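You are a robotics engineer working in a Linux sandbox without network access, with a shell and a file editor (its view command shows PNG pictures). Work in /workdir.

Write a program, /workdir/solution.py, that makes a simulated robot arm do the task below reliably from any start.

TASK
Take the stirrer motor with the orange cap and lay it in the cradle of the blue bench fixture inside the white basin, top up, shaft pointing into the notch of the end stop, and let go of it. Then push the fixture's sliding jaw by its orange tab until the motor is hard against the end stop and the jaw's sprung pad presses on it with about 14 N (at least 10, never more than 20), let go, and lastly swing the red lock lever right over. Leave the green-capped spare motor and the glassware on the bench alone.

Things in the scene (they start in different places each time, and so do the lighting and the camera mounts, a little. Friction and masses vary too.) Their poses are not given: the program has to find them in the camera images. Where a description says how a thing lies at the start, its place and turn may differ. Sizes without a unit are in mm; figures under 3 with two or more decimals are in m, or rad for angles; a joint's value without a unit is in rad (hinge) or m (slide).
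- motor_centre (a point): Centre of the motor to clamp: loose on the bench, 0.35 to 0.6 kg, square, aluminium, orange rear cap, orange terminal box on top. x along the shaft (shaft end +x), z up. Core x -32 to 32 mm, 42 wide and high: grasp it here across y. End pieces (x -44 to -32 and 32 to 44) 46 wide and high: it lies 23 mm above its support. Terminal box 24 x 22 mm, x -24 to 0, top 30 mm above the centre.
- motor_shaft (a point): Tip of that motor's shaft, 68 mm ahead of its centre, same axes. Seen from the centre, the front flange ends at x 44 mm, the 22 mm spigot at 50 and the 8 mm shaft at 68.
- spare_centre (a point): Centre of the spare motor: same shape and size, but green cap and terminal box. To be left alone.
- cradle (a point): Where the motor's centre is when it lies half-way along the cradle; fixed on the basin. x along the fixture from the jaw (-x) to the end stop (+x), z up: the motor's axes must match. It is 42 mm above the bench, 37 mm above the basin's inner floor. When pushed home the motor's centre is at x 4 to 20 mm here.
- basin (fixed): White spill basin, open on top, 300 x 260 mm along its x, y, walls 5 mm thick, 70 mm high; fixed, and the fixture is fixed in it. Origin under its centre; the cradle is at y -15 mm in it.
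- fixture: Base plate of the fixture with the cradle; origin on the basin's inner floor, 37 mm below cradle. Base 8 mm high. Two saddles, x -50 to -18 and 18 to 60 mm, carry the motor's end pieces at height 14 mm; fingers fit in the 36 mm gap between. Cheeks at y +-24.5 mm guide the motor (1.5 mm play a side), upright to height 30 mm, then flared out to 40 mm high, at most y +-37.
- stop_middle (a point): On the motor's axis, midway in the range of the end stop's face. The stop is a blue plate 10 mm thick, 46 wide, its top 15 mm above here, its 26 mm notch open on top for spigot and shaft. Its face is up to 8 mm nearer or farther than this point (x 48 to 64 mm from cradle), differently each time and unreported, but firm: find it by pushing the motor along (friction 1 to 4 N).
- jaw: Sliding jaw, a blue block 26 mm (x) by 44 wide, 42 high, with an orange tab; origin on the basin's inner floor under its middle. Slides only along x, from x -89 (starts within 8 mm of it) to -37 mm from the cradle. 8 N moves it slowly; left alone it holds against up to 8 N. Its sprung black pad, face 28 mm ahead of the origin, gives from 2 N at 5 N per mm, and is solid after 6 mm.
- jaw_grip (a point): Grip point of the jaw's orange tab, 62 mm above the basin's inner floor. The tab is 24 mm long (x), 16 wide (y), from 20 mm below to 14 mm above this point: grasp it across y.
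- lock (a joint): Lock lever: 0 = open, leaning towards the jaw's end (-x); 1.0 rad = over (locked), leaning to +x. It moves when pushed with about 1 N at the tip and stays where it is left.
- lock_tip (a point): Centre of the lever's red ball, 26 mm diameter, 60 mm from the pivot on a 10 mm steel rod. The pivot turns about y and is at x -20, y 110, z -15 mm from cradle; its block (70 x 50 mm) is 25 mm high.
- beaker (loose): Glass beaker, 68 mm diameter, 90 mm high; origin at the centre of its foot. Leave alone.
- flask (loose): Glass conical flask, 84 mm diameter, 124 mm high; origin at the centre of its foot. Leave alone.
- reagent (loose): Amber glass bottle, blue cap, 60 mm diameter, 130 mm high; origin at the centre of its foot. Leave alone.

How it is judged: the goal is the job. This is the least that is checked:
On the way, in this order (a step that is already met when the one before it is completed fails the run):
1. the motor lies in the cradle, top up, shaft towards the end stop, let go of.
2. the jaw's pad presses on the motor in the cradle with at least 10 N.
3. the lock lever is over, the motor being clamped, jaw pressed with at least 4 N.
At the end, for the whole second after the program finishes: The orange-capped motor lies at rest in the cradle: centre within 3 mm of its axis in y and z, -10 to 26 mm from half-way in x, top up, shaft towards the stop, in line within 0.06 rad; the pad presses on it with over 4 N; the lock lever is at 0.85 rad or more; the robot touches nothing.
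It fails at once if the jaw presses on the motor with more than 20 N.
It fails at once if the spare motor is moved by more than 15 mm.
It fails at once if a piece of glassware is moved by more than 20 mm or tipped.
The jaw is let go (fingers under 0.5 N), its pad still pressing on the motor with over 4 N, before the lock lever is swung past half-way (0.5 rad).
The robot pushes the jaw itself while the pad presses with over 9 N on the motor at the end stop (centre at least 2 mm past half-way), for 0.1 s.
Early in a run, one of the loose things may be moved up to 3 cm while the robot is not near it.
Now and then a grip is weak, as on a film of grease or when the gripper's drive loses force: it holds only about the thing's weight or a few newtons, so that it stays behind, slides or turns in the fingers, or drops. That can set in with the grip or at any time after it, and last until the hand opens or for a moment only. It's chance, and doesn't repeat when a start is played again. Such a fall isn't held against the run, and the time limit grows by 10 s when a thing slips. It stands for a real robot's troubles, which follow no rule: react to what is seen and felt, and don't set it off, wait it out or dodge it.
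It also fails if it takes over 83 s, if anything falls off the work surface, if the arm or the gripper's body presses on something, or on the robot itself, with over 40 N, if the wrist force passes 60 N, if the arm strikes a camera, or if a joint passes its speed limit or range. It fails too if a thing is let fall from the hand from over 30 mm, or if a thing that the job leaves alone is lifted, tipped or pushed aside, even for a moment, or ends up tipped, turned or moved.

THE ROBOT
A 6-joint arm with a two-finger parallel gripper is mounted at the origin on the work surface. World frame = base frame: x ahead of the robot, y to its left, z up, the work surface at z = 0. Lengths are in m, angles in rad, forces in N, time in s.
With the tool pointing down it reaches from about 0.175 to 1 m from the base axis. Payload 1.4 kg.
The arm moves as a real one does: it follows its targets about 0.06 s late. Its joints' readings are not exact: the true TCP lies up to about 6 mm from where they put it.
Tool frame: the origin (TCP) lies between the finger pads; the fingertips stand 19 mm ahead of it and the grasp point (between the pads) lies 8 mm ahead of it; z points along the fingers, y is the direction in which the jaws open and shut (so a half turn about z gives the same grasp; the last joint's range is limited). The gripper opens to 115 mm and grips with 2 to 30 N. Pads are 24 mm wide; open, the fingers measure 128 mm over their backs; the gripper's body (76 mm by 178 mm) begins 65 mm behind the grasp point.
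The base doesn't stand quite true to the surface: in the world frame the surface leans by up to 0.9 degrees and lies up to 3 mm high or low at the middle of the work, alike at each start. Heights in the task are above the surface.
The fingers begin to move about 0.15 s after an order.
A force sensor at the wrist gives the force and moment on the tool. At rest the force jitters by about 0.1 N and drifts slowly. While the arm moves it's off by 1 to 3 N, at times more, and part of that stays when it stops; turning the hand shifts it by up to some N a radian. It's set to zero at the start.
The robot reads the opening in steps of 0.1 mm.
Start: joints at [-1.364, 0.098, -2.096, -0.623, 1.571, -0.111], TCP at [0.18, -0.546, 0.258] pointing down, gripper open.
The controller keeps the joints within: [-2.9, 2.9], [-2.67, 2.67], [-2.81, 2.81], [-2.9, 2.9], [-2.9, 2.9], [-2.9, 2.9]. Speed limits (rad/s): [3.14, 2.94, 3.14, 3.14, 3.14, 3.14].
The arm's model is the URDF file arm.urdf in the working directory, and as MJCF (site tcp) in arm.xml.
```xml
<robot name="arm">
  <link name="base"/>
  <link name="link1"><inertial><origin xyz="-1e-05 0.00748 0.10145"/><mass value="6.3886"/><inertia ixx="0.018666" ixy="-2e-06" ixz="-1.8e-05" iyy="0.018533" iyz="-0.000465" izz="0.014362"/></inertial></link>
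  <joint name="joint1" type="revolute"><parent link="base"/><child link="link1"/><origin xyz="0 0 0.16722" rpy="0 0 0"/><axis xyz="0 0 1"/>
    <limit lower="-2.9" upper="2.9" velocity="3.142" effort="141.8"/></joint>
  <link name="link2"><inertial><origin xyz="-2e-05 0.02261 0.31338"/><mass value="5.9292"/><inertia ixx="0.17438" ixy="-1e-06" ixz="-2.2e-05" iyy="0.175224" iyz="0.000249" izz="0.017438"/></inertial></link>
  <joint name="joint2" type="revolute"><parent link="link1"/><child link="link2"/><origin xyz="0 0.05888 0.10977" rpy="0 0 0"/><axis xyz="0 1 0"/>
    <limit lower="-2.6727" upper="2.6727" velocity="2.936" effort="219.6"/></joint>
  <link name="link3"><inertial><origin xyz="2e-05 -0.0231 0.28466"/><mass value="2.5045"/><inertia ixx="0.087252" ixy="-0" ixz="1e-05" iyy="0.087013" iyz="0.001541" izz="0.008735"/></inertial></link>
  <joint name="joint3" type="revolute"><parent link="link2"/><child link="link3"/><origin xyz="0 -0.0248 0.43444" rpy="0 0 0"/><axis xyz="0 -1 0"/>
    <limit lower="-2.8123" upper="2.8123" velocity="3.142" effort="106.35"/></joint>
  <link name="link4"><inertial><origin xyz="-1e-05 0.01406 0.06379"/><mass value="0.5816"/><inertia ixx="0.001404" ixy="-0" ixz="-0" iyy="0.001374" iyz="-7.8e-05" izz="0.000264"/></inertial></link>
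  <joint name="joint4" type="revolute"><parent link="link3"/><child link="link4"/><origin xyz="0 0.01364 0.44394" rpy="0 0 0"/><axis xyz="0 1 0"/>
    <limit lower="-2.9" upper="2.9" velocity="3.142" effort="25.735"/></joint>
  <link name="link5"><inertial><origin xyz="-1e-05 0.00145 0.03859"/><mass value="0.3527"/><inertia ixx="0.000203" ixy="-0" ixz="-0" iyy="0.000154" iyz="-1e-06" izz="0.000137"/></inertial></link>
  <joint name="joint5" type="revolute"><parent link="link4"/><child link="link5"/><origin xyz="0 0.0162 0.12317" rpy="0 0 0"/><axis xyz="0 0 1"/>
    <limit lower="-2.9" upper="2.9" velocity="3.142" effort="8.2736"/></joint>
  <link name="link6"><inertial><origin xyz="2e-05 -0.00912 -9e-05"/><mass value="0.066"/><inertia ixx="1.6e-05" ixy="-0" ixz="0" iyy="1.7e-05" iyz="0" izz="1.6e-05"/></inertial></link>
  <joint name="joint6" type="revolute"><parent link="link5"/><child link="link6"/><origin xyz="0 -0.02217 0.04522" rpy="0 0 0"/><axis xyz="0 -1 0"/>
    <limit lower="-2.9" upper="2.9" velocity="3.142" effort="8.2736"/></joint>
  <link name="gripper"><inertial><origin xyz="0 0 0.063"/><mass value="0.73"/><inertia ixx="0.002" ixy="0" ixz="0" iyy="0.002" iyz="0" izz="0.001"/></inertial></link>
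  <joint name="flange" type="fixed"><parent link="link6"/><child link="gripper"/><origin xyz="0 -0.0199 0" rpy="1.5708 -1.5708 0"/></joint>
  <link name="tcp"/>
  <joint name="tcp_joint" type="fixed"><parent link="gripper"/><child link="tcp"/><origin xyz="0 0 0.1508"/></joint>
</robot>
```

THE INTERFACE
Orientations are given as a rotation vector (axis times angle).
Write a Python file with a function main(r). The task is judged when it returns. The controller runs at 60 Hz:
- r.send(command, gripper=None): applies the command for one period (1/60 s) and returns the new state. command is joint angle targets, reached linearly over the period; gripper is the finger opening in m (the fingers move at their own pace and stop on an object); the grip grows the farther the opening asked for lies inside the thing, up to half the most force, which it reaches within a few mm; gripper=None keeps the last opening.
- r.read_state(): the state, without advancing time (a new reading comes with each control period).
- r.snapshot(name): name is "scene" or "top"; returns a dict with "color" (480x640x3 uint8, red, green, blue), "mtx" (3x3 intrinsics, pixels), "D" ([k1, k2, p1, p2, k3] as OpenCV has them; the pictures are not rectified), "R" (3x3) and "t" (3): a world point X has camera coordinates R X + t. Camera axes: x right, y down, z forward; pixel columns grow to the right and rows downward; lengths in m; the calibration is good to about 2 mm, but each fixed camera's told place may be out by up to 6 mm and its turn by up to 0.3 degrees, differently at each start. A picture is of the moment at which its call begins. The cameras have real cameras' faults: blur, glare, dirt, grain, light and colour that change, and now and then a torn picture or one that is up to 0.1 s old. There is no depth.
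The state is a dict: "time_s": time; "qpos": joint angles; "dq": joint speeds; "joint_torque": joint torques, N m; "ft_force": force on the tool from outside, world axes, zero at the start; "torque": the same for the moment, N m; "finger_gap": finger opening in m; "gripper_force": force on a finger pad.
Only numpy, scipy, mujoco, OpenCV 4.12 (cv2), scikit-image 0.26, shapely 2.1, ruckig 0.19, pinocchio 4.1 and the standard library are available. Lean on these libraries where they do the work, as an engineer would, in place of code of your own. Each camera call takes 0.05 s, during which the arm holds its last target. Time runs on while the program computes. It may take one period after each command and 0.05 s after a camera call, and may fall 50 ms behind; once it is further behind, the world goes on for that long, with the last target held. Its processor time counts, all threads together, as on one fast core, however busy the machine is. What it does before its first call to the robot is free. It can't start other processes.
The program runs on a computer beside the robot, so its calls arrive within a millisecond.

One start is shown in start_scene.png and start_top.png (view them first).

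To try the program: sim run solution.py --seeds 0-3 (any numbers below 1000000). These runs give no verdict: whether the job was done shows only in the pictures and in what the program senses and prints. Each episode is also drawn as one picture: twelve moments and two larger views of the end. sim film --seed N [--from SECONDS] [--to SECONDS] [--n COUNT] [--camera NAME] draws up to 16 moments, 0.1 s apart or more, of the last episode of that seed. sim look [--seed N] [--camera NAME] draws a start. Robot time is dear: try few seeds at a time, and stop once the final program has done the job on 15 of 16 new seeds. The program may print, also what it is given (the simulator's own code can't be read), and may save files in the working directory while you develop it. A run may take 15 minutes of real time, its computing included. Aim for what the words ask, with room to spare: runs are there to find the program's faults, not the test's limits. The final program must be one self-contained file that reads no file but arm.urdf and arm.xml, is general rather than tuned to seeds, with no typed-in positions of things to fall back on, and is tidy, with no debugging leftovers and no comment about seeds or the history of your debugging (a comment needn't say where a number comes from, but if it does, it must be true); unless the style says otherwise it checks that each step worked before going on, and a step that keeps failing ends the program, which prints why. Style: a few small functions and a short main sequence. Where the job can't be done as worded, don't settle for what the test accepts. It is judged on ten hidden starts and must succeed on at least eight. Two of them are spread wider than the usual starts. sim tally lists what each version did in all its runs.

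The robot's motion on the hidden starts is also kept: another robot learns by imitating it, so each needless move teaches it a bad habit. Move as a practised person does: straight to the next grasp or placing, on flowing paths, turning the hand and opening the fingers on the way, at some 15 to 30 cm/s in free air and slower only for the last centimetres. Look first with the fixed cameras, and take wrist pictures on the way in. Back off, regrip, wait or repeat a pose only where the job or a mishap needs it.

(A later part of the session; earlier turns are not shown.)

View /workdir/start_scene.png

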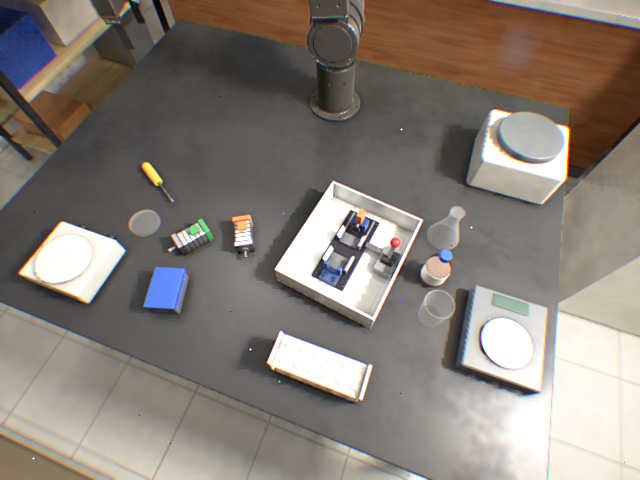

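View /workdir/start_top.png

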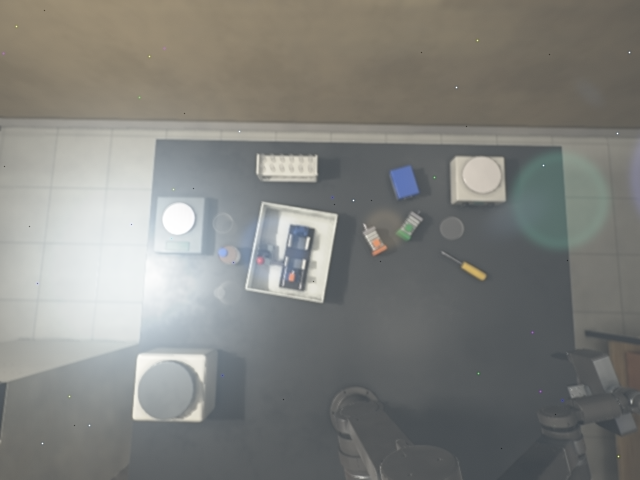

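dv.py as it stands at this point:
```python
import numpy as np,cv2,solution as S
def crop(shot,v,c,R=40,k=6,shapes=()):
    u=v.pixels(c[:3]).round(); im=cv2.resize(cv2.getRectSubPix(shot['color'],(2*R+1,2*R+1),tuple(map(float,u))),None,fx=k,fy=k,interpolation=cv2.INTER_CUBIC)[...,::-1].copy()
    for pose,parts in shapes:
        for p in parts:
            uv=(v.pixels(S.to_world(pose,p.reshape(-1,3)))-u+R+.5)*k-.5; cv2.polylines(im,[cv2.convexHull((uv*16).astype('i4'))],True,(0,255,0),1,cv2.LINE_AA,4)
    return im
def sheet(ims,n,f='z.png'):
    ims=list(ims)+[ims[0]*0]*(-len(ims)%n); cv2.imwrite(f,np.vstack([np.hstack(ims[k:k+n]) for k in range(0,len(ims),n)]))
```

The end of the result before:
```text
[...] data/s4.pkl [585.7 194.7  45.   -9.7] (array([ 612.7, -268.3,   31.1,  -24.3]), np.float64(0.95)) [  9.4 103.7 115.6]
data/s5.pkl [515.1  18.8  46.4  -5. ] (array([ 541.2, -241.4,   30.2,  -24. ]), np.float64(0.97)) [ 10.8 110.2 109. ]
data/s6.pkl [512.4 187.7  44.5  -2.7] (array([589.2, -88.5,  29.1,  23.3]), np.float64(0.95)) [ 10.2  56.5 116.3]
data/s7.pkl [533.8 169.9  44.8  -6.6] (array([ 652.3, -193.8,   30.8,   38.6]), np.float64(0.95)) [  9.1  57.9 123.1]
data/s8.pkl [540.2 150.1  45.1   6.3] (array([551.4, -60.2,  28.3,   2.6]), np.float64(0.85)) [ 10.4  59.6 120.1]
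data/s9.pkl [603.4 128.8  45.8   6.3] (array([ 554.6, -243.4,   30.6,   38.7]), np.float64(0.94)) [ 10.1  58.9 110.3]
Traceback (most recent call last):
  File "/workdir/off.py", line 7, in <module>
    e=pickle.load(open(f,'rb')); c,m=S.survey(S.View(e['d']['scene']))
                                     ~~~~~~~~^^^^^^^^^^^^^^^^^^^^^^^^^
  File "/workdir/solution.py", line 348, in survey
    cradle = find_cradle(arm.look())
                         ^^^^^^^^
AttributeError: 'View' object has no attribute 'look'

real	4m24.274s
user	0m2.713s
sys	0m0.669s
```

```bash
cd /workdir; cat > lk.py <<'E'
from dv import *
import pickle,glob
np.set_printoptions(precision=1,suppress=True,linewidth=200); U=np.array([1e3,1e3,1e3,57.3])
cal=pickle.load(open('data/s5.pkl','rb'))['scene'][0]; ims=[]
for s in range(100,180):
    sh=dict(cal,color=cv2.imread(f'looks/{s}.png')[...,::-1].copy()); v=S.View([sh]*3); c=S.find_cradle(v); m=None if c is None else S.find_motor(v,c)
    q=0 if c is None else S.fit_edges(v,c,(.004,.004,.02),S.BASIN)[1]; om=0 if m is None else S.orange_match(v,m)
    print(s,None if c is None else c*U,'%.2f'%q,None if m is None else (m*U).tolist().__len__() and m*U,'%.2f'%om,None if m is None else S.to_local(c,m)[:2],len(v.spots(50)))
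    im=sh['color'][...,::-1].copy()
    for pose,parts in([(c,[S.BASIN])] if c is not None else [])+([(m,S.MOTOR[:3])] if m is not None else []):
        for p in parts: cv2.polylines(im,[cv2.convexHull(v.pixels(S.to_world(pose,p)).round().astype('i4'))],True,(0,255,0),1)
    im=im[130:390,110:510].copy(); cv2.putText(im,str(s),(5,20),0,.7,(0,255,255),2); ims.append((min(q/.75,om/.93),im))
sheet([i for _,i in sorted(ims,key=lambda k:k[0])[:20]],4)
E
OMP_NUM_THREADS=1 python lk.py
```

View /workdir/z.png

```text
100 None 0.00 None 0.00 None 7
101 None 0.00 None 0.00 None 7
102 None 0.00 None 0.00 None 7
103 None 0.00 None 0.00 None 7
104 [558.4  86.3  45.9  -8.2] 0.83 [ 451.6 -210.3   29.2   12.3] 0.95 [ -63.2 -308.9] 7
105 None 0.00 None 0.00 None 7
106 [664.1 -34.   48.1   0.1] 0.89 [ 591.7 -290.7   31.2   -4.4] 0.98 [ -72.7 -256.6] 7
107 [535.5  51.   46.2   7. ] 0.51 [ 584.6 -181.    30.1   30.1] 0.95 [  20.2 -236.3] 7
108 [547.3  95.9  45.8  -5.6] 0.69 [ 610.5 -268.9   31.2   24.8] 0.95 [  98.2 -357. ] 7
109 None 0.00 None 0.00 None 7
110 [547.1 212.1  44.5   3.4] 0.55 None 0.00 None 7
111 [575.1 110.5  45.9   2.2] 0.50 [465.9 -92.7  28.1  25.2] 0.93 [-116.8 -198.9] 7
112 [552.3 200.5  44.7 -13.2] 0.65 [559.8 -46.2  28.4  25.6] 0.87 [  63.6 -238.5] 7
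113 None 0.00 None 0.00 None 7
114 [558.  134.9  45.4   6. ] 0.58 [ 420.2 -159.6   28.4    4.5] 0.95 [-167.6 -278.6] 7
115 None 0.00 None 0.00 None 7
116 [514.6 183.   44.5  11.9] 0.67 [ 547.9 -106.5   28.9   17.4] 0.94 [ -27.3 -290.1] 7
117 [545.9  77.8  45.9  -2.5] 0.77 [ 605.7 -229.6   30.7    3.5] 0.95 [  73.  -304.6] 7
118 [500.3 272.8  43.5  -8.8] 0.56 None 0.00 None 7
119 [501.6 216.   44.1  -9.7] 0.66 [ 416.9 -219.9   28.9  -26.2] 0.95 [ -10.4 -444. ] 7
120 [576.6  36.6  46.6   6.2] 0.66 [ 543.8 -151.6   29.4   17.7] 0.96 [ -52.8 -183.6] 7
121 [575.1 163.5  45.3  -0.8] 0.57 [ 594.4 -145.1   29.5   -9.5] 0.92 [  23.4 -308.2] 7
122 [516.5 176.6  44.7  -7.1] 0.63 [ 473.4 -219.8   29.3  -24.4] 0.95 [   6.4 -398.7] 7
123 [602.4  69.6  46.5  -1.6] 0.70 [ 635.6 -111.8   29.5   -4.6] 0.94 [  38.2 -180.5] 7
124 [591.4 122.   45.8   7.7] 0.78 [596.8 -61.2  28.7  13.4] 0.93 [ -19.3 -182.2] 7
125 [621.5 171.2  45.5  -6.9] 0.69 [ 552.8 -273.5   30.9   32.7] 0.95 [ -14.6 -449.7] 7
126 None 0.00 None 0.00 None 7
127 None 0.00 None 0.00 None 7
128 None 0.00 None 0.00 None 7
129 [511.4  83.9  45.6  10.3] 0.50 [ 624.1 -186.5   30.3    5.3] 0.93 [  62.7 -286.2] 7
130 [612.7  -8.1  47.4  -1.8] 0.69 [ 427.  -218.9   29.1   10.9] 0.95 [-178.9 -216.6] 7
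131 None 0.00 None 0.00 None 7
132 [576.7  99.5  45.9  10.1] 0.81 [ 544.  -225.4   30.4   39.1] 0.96 [ -89.4 -314.1] 7
133 [572.9 143.9  45.4   2.5] 0.71 [ 589.3 -134.3   29.5   24.9] 0.91 [   4.3 -278.7] 7
134 [614.9  66.5  46.6  10. ] 0.57 [ 526.4 -253.1   30.3    2.7] 0.94 [-142.6 -299.3] 7
135 [543.5 175.8  44.8  17.9] 0.68 [555.9 -87.9  28.9  36.3] 0.96 [ -69.1 -254.7] 7
136 None 0.00 None 0.00 None 7
137 [592.6 139.   45.6   4.4] 0.77 [510.  -82.6  28.4  29.1] 0.95 [ -99.4 -214.5] 7
138 None 0.00 None 0.00 None 7
139 None 0.00 None 0.00 None 7
140 [603.9 175.8  45.3  -3.1] 0.53 [ 456.7 -166.2   28.6   -8.6] 0.94 [-128.2 -349.6] 7
141 [548.7 161.4  45.   -8.1] 0.84 None 0.00 None 7
142 None 0.00 None 0.00 None 7
143 [517.6  54.7  45.9   3.7] 0.75 [ 589.  -152.6   29.6  -22.5] 0.95 [  58.1 -211.4] 7
144 [600.6  79.5  46.4  -5.6] 0.62 [ 670.5 -220.8   31.2   28.6] 0.95 [  98.8 -292.1] 7
145 [558.  158.   45.1  -9.2] 0.74 [653.7 -56.2  29.1  13.8] 0.94 [ 128.5 -196.3] 7
146 None 0.00 None 0.00 None 7
147 [550.5 116.6  45.5   3.8] 0.70 [476.4 -92.6  28.4  50.7] 0.93 [ -87.9 -203.7] 7
148 [601.3  83.2  46.3   4.6] 0.82 [652.8 -99.6  29.6  -3.2] 0.95 [  36.6 -186.4] 7
149 [587.9 113.7  45.9   3.6] 0.64 [ 559.  -191.7   29.9   19.9] 0.93 [ -48.1 -303. ] 7
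150 [562.4 220.6  44.4  -4.7] 0.72 [ 494.  -117.6   28.4  -15.7] 0.97 [ -40.5 -342.7] 7
151 [549.4  -3.1  46.9   2.7] 0.64 [ 598.3 -268.4   31.1   11.3] 0.95 [  36.2 -267.2] 7
152 [560.5 162.7  45.1   3.4] 0.72 [ 499.5 -183.9   29.2  -13.7] 0.90 [ -81.7 -342.3] 7
153 None 0.00 None 0.00 None 7
154 None 0.00 None 0.00 None 7
155 [476.4 232.   43.7   7.5] 0.74 [ 580.2 -125.9   29.4   29.4] 0.84 [  56.4 -368.4] 7
156 [540.9  21.9  46.5 -13. ] 0.81 [ 516.1 -280.7   30.6   20.6] 0.97 [  44.  -300.4] 7
157 [578.6 157.2  45.3  -6.6] 0.79 [ 584.2 -160.4   29.7   11.6] 0.89 [  42.2 -314.8] 7
158 [591.1   5.   47.1   3.3] 0.82 [ 615.1 -218.3   30.7   24.6] 0.94 [  11.1 -224.3] 7
159 None 0.00 None 0.00 None 7
160 [538.4  39.9  46.3   5.1] 0.58 [ 402.8 -226.1   28.9  -23.3] 0.94 [-158.5 -253. ] 7
161 [568.3  40.   46.6  -5.4] 0.59 None 0.00 None 7
162 [599.1  88.4  46.2  11. ] 0.89 [ 559.7 -245.9   30.5   10.7] 0.97 [-102.3 -320.7] 7
163 [604.8 149.6  45.6   8. ] 0.80 [ 639.4 -112.5   29.5   -2.4] 0.95 [  -2.1 -264.4] 7
164 [543.6  69.6  46.1  -1.7] 0.70 [ 610.5 -144.1   29.8   12.5] 0.94 [  73.3 -211.6] 7
165 None 0.00 None 0.00 None 7
166 [567.  180.8  45.   -3.9] 0.46 [516.8 -78.2  28.2  -1. ] 0.94 [ -32.7 -261.7] 7
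167 None 0.00 None 0.00 None 7
168 [515.3  73.9  45.8   6.8] 0.52 [ 554.  -273.7   30.7   -3.2] 0.96 [  -2.6 -349.8] 7
169 [644.3  69.4  46.8   3.9] 0.69 [ 651.2 -224.2   31.    17.3] 0.91 [ -13.3 -293.4] 7
170 None 0.00 None 0.00 None 7
171 [564.  153.7  45.3  -4.3] 0.76 None 0.00 None 7
172 [613.9 132.7  45.9  -3.5] 0.77 [507.  -78.6  28.3  29.7] 0.84 [ -93.9 -217.4] 7
173 [602.2  55.6  46.6   0.9] 0.52 [ 599.4 -164.7   29.8   -8.9] 0.95 [  -6.4 -220.2] 7
174 [557.4 201.5  44.7   1.1] 0.67 [ 461.1 -271.4   30.1   26.9] 0.95 [-105.8 -470.9] 7
175 [586.5 201.9  44.9 -13.6] 0.66 [ 371.  -201.5   28.4   -6. ] 0.95 [-114.2 -442.9] 7
176 None 0.00 None 0.00 None 7
177 [532.3 183.   44.6   1.3] 0.69 [502.2 -84.2  28.4  34.5] 0.96 [ -36.1 -266.4] 7
178 [622.5  46.8  46.9  10.6] 0.82 [ 635.4 -261.3   31.3   18.1] 0.95 [ -44.  -305.3] 7
179 [478.1 236.7  43.7  -9.5] 0.84 [ 583.8 -249.8   30.8   26.4] 0.95 [ 184.7 -462.4] 7
```

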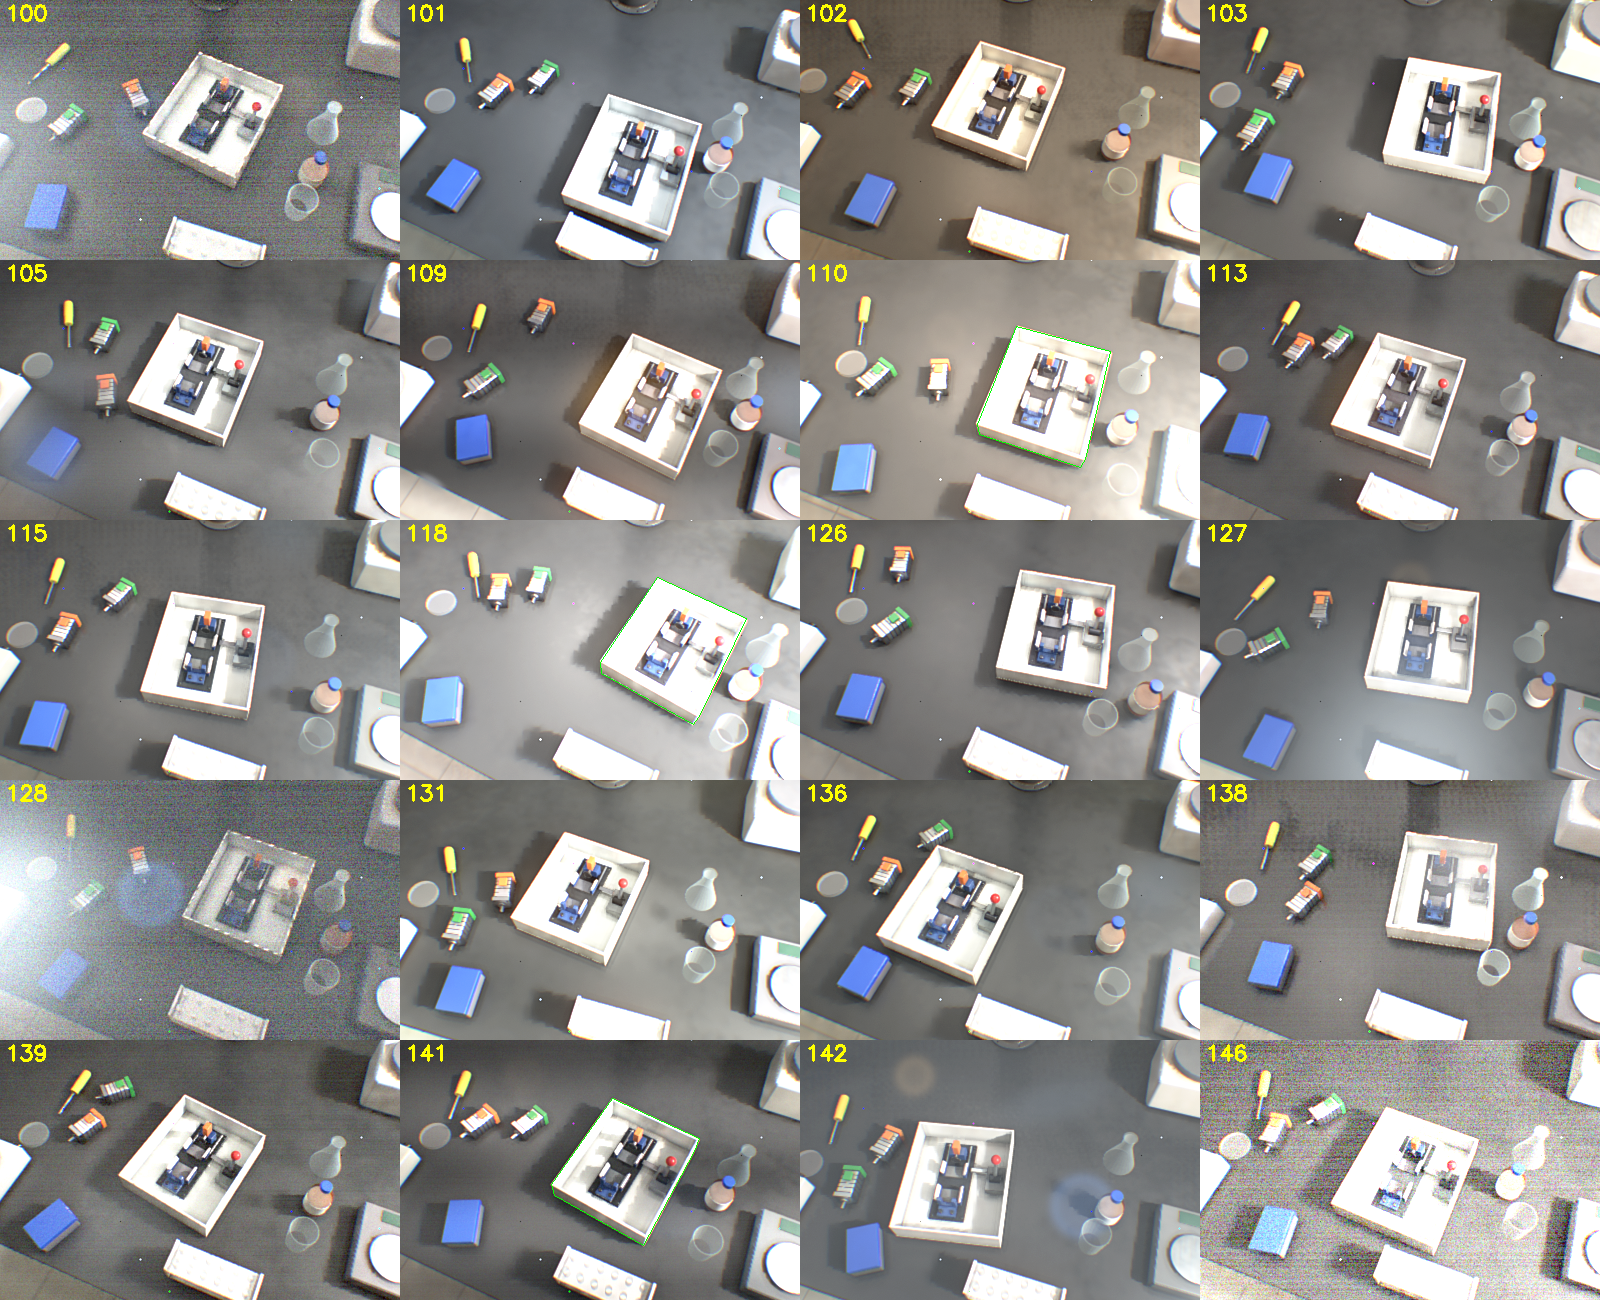

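```bash
cd /workdir; cat > lk0.py <<'E'
from dv import *
import pickle,glob,itertools
from multiprocessing import Pool
cal=pickle.load(open('data/s5.pkl','rb'))['scene'][0]
def job(s):
    col=cv2.imread(f'looks/{s}.png')[...,::-1].copy(); v=S.View([dict(cal,color=col)]*3); eye=v.eye.copy(); best=(0,cal)
    for dz in np.arange(-.05,.051,.01):
        for tilt in(-.03,0,.03):
            R=cv2.Rodrigues(np.array([tilt,0,0]))[0]@cal['R']; e=eye+[0,0,dz]; v.camera=dict(cal,R=R,t=-R@e); v.eye=e
            c=S.find_cradle(v); q=0 if c is None else S.fit_edges(v,c,(.004,.004,.02),S.BASIN)[1]
            if q>best[0]: best=q,v.camera
    return s,dict(best[1],color=col)
pickle.dump(dict(Pool(4).map(job,range(100,180))),open('data/looks.pk','wb'))
E
OMP_NUM_THREADS=1 python lk0.py
sed -i "s/sh=dict(cal,color=cv2.imread(f'looks\/{s}.png')\[...,::-1\].copy())/sh=L[s]/; s/^cal=.*/L=pickle.load(open('data\/looks.pk','rb')); ims=[]/; s/^    print(s,/    if q<.7 or om<.89: print(s,/" lk.py; OMP_NUM_THREADS=1 python lk.py
cat > t3.py <<'E'
from dv import *
import pickle
L=pickle.load(open('data/looks.pk','rb'));ims=[]
for s in(110,118,141,161,171,128,146,155):
    v=S.View([L[s]]*3); sp=[p for p in v.spots(45)]; g=[S.at(S.on_bench(p,23,a),28,0,0) for p in sp for a in np.linspace(-np.pi,np.pi,20,False)]
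    g.sort(key=lambda p:-S.orange_match(v,p)); a=S.fit_motor(v,g[0],0); b=S.fit_motor(v,a,.3); print(s,[round(S.orange_match(v,k),2) for k in(g[0],g[1],a,b)])
    ims+=[crop(L[s],v,b,30,7,[(b,S.MOTOR[:3])]),crop({'color':np.dstack([np.clip(v.warm*2,0,255)]*3).astype('u1')},v,b,30,7,[(g[0],S.MOTOR[:3])])]
sheet(ims,4)
E
python t3.py
```

View /workdir/z.png

```text
multiprocessing.pool.RemoteTraceback: 
"""
Traceback (most recent call last):
  File "/workdir/lk0.py", line 9, in job
    R=cv2.Rodrigues(np.array([tilt,0,0]))[0]@cal['R']; e=eye+[0,0,dz]; v.camera=dict(cal,R=R,t=-R@e); v.eye=e
      ~~~~~~~~~~~~~^^^^^^^^^^^^^^^^^^^^^^
cv2.error: OpenCV(4.12.0) /io/opencv/modules/calib3d/src/calibration_base.cpp:151: error: (-210:Unsupported format or combination of formats) The matrices must have 32f or 64f data type in function 'Rodrigues'

"""

The above exception was the direct cause of the following exception:

Traceback (most recent call last):
  File "/workdir/lk0.py", line 13, in <module>
    pickle.dump(dict(Pool(4).map(job,range(100,180))),open('data/looks.pk','wb'))
                     ~~~~~~~~~~~^^^^^^^^^^^^^^^^^^^^
cv2.error: OpenCV(4.12.0) /io/opencv/modules/calib3d/src/calibration_base.cpp:151: error: (-210:Unsupported format or combination of formats) The matrices must have 32f or 64f data type in function 'Rodrigues'

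Traceback (most recent call last):
  File "/workdir/lk.py", line 4, in <module>
    L=pickle.load(open('data/looks.pk','rb')); ims=[]
                  ~~~~^^^^^^^^^^^^^^^^^^^^^^
FileNotFoundError: [Errno 2] No such file or directory: 'data/looks.pk'
Traceback (most recent call last):
  File "/workdir/t3.py", line 3, in <module>
    L=pickle.load(open('data/looks.pk','rb'));ims=[]
                  ~~~~^^^^^^^^^^^^^^^^^^^^^^
FileNotFoundError: [Errno 2] No such file or directory: 'data/looks.pk'
```

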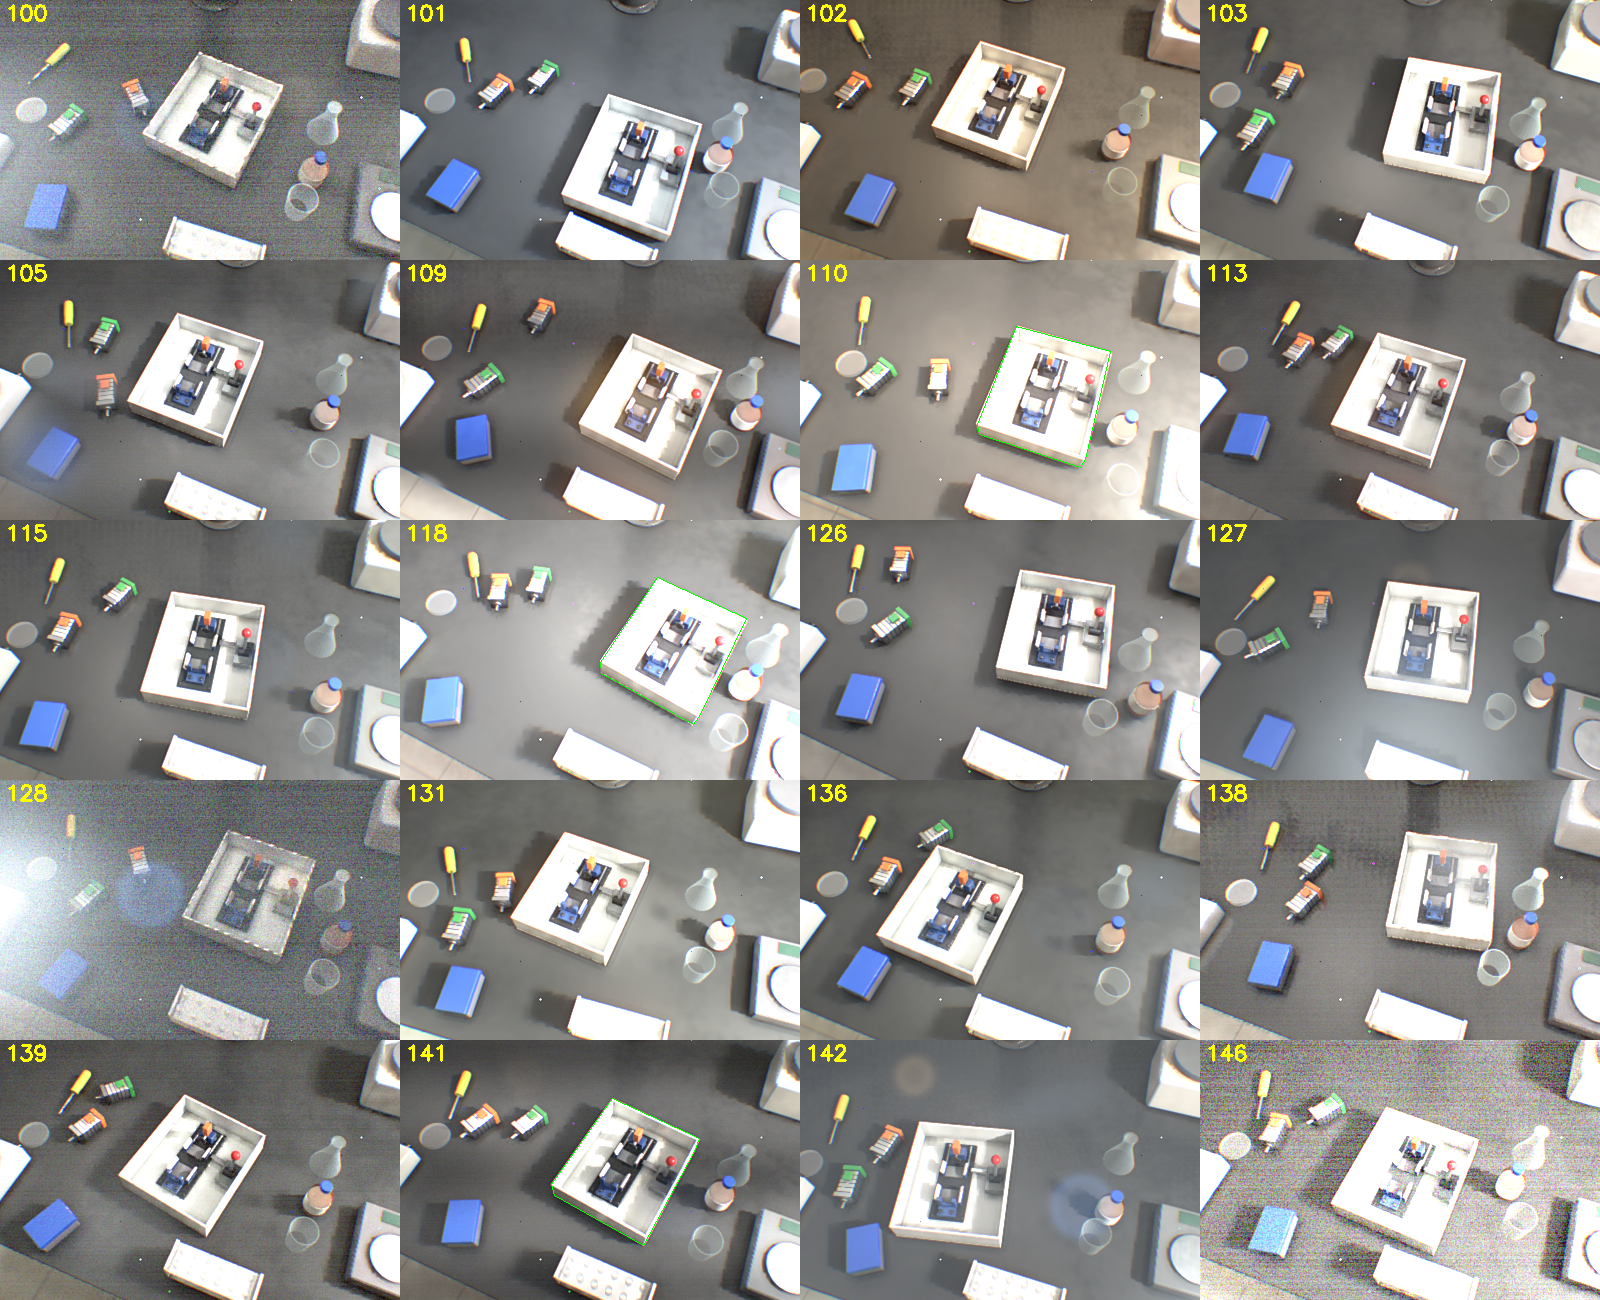

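```bash
cd /workdir; sed -i 's/(-.03,0,.03)/(-.03,0.,.03)/' lk0.py; OMP_NUM_THREADS=1 python lk0.py;  OMP_NUM_THREADS=1 python lk.py; python t3.py
```

View /workdir/z.png

```text
110 [551.  213.4  44.5   2.6] 0.73 None 0.00 None 7
112 [548.5 199.5  44.7 -13.6] 0.83 [554.7 -50.3  28.4  25.4] 0.87 [  64.6 -241.4] 7
118 [479.5 265.1  43.4  -9.7] 0.66 None 0.00 None 7
128 [504.1 212.3  44.1  -2.1] 0.64 [530.6 -93.6  28.8  38.3] 0.91 [  37.4 -304.8] 7
141 [548.7 161.4  45.   -8.1] 0.84 None 0.00 None 7
146 [575.8 119.9  45.8  -1.7] 0.75 None 0.00 None 7
155 [455.5 222.9  43.6   7.1] 0.78 [ 558.7 -133.3   29.3   29.6] 0.84 [  58.4 -366.2] 7
161 [564.9  37.5  46.5  -6. ] 0.83 None 0.00 None 7
170 None 0.00 None 0.00 None 7
171 [543.2 145.3  45.2  -4.1] 0.78 None 0.00 None 7
172 [589.  122.5  45.8  -3.4] 0.80 [479.  -91.6  28.2  29.6] 0.85 [ -97.  -220.2] 7
110 [np.float64(0.62), np.float64(0.6), np.float64(0.41), np.float64(0.39)]
118 [np.float64(0.72), np.float64(0.7), np.float64(0.75), np.float64(0.71)]
141 [np.float64(0.72), np.float64(0.7), np.float64(0.68), np.float64(0.57)]
161 [np.float64(0.7), np.float64(0.68), np.float64(0.75), np.float64(0.72)]
171 [np.float64(0.62), np.float64(0.6), np.float64(0.67), np.float64(0.67)]
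128 [np.float64(0.89), np.float64(0.77), np.float64(0.91), np.float64(0.91)]
146 [np.float64(0.53), np.float64(0.49), np.float64(0.59), np.float64(0.53)]
155 [np.float64(0.75), np.float64(0.73), np.float64(0.84), np.float64(0.84)]
```

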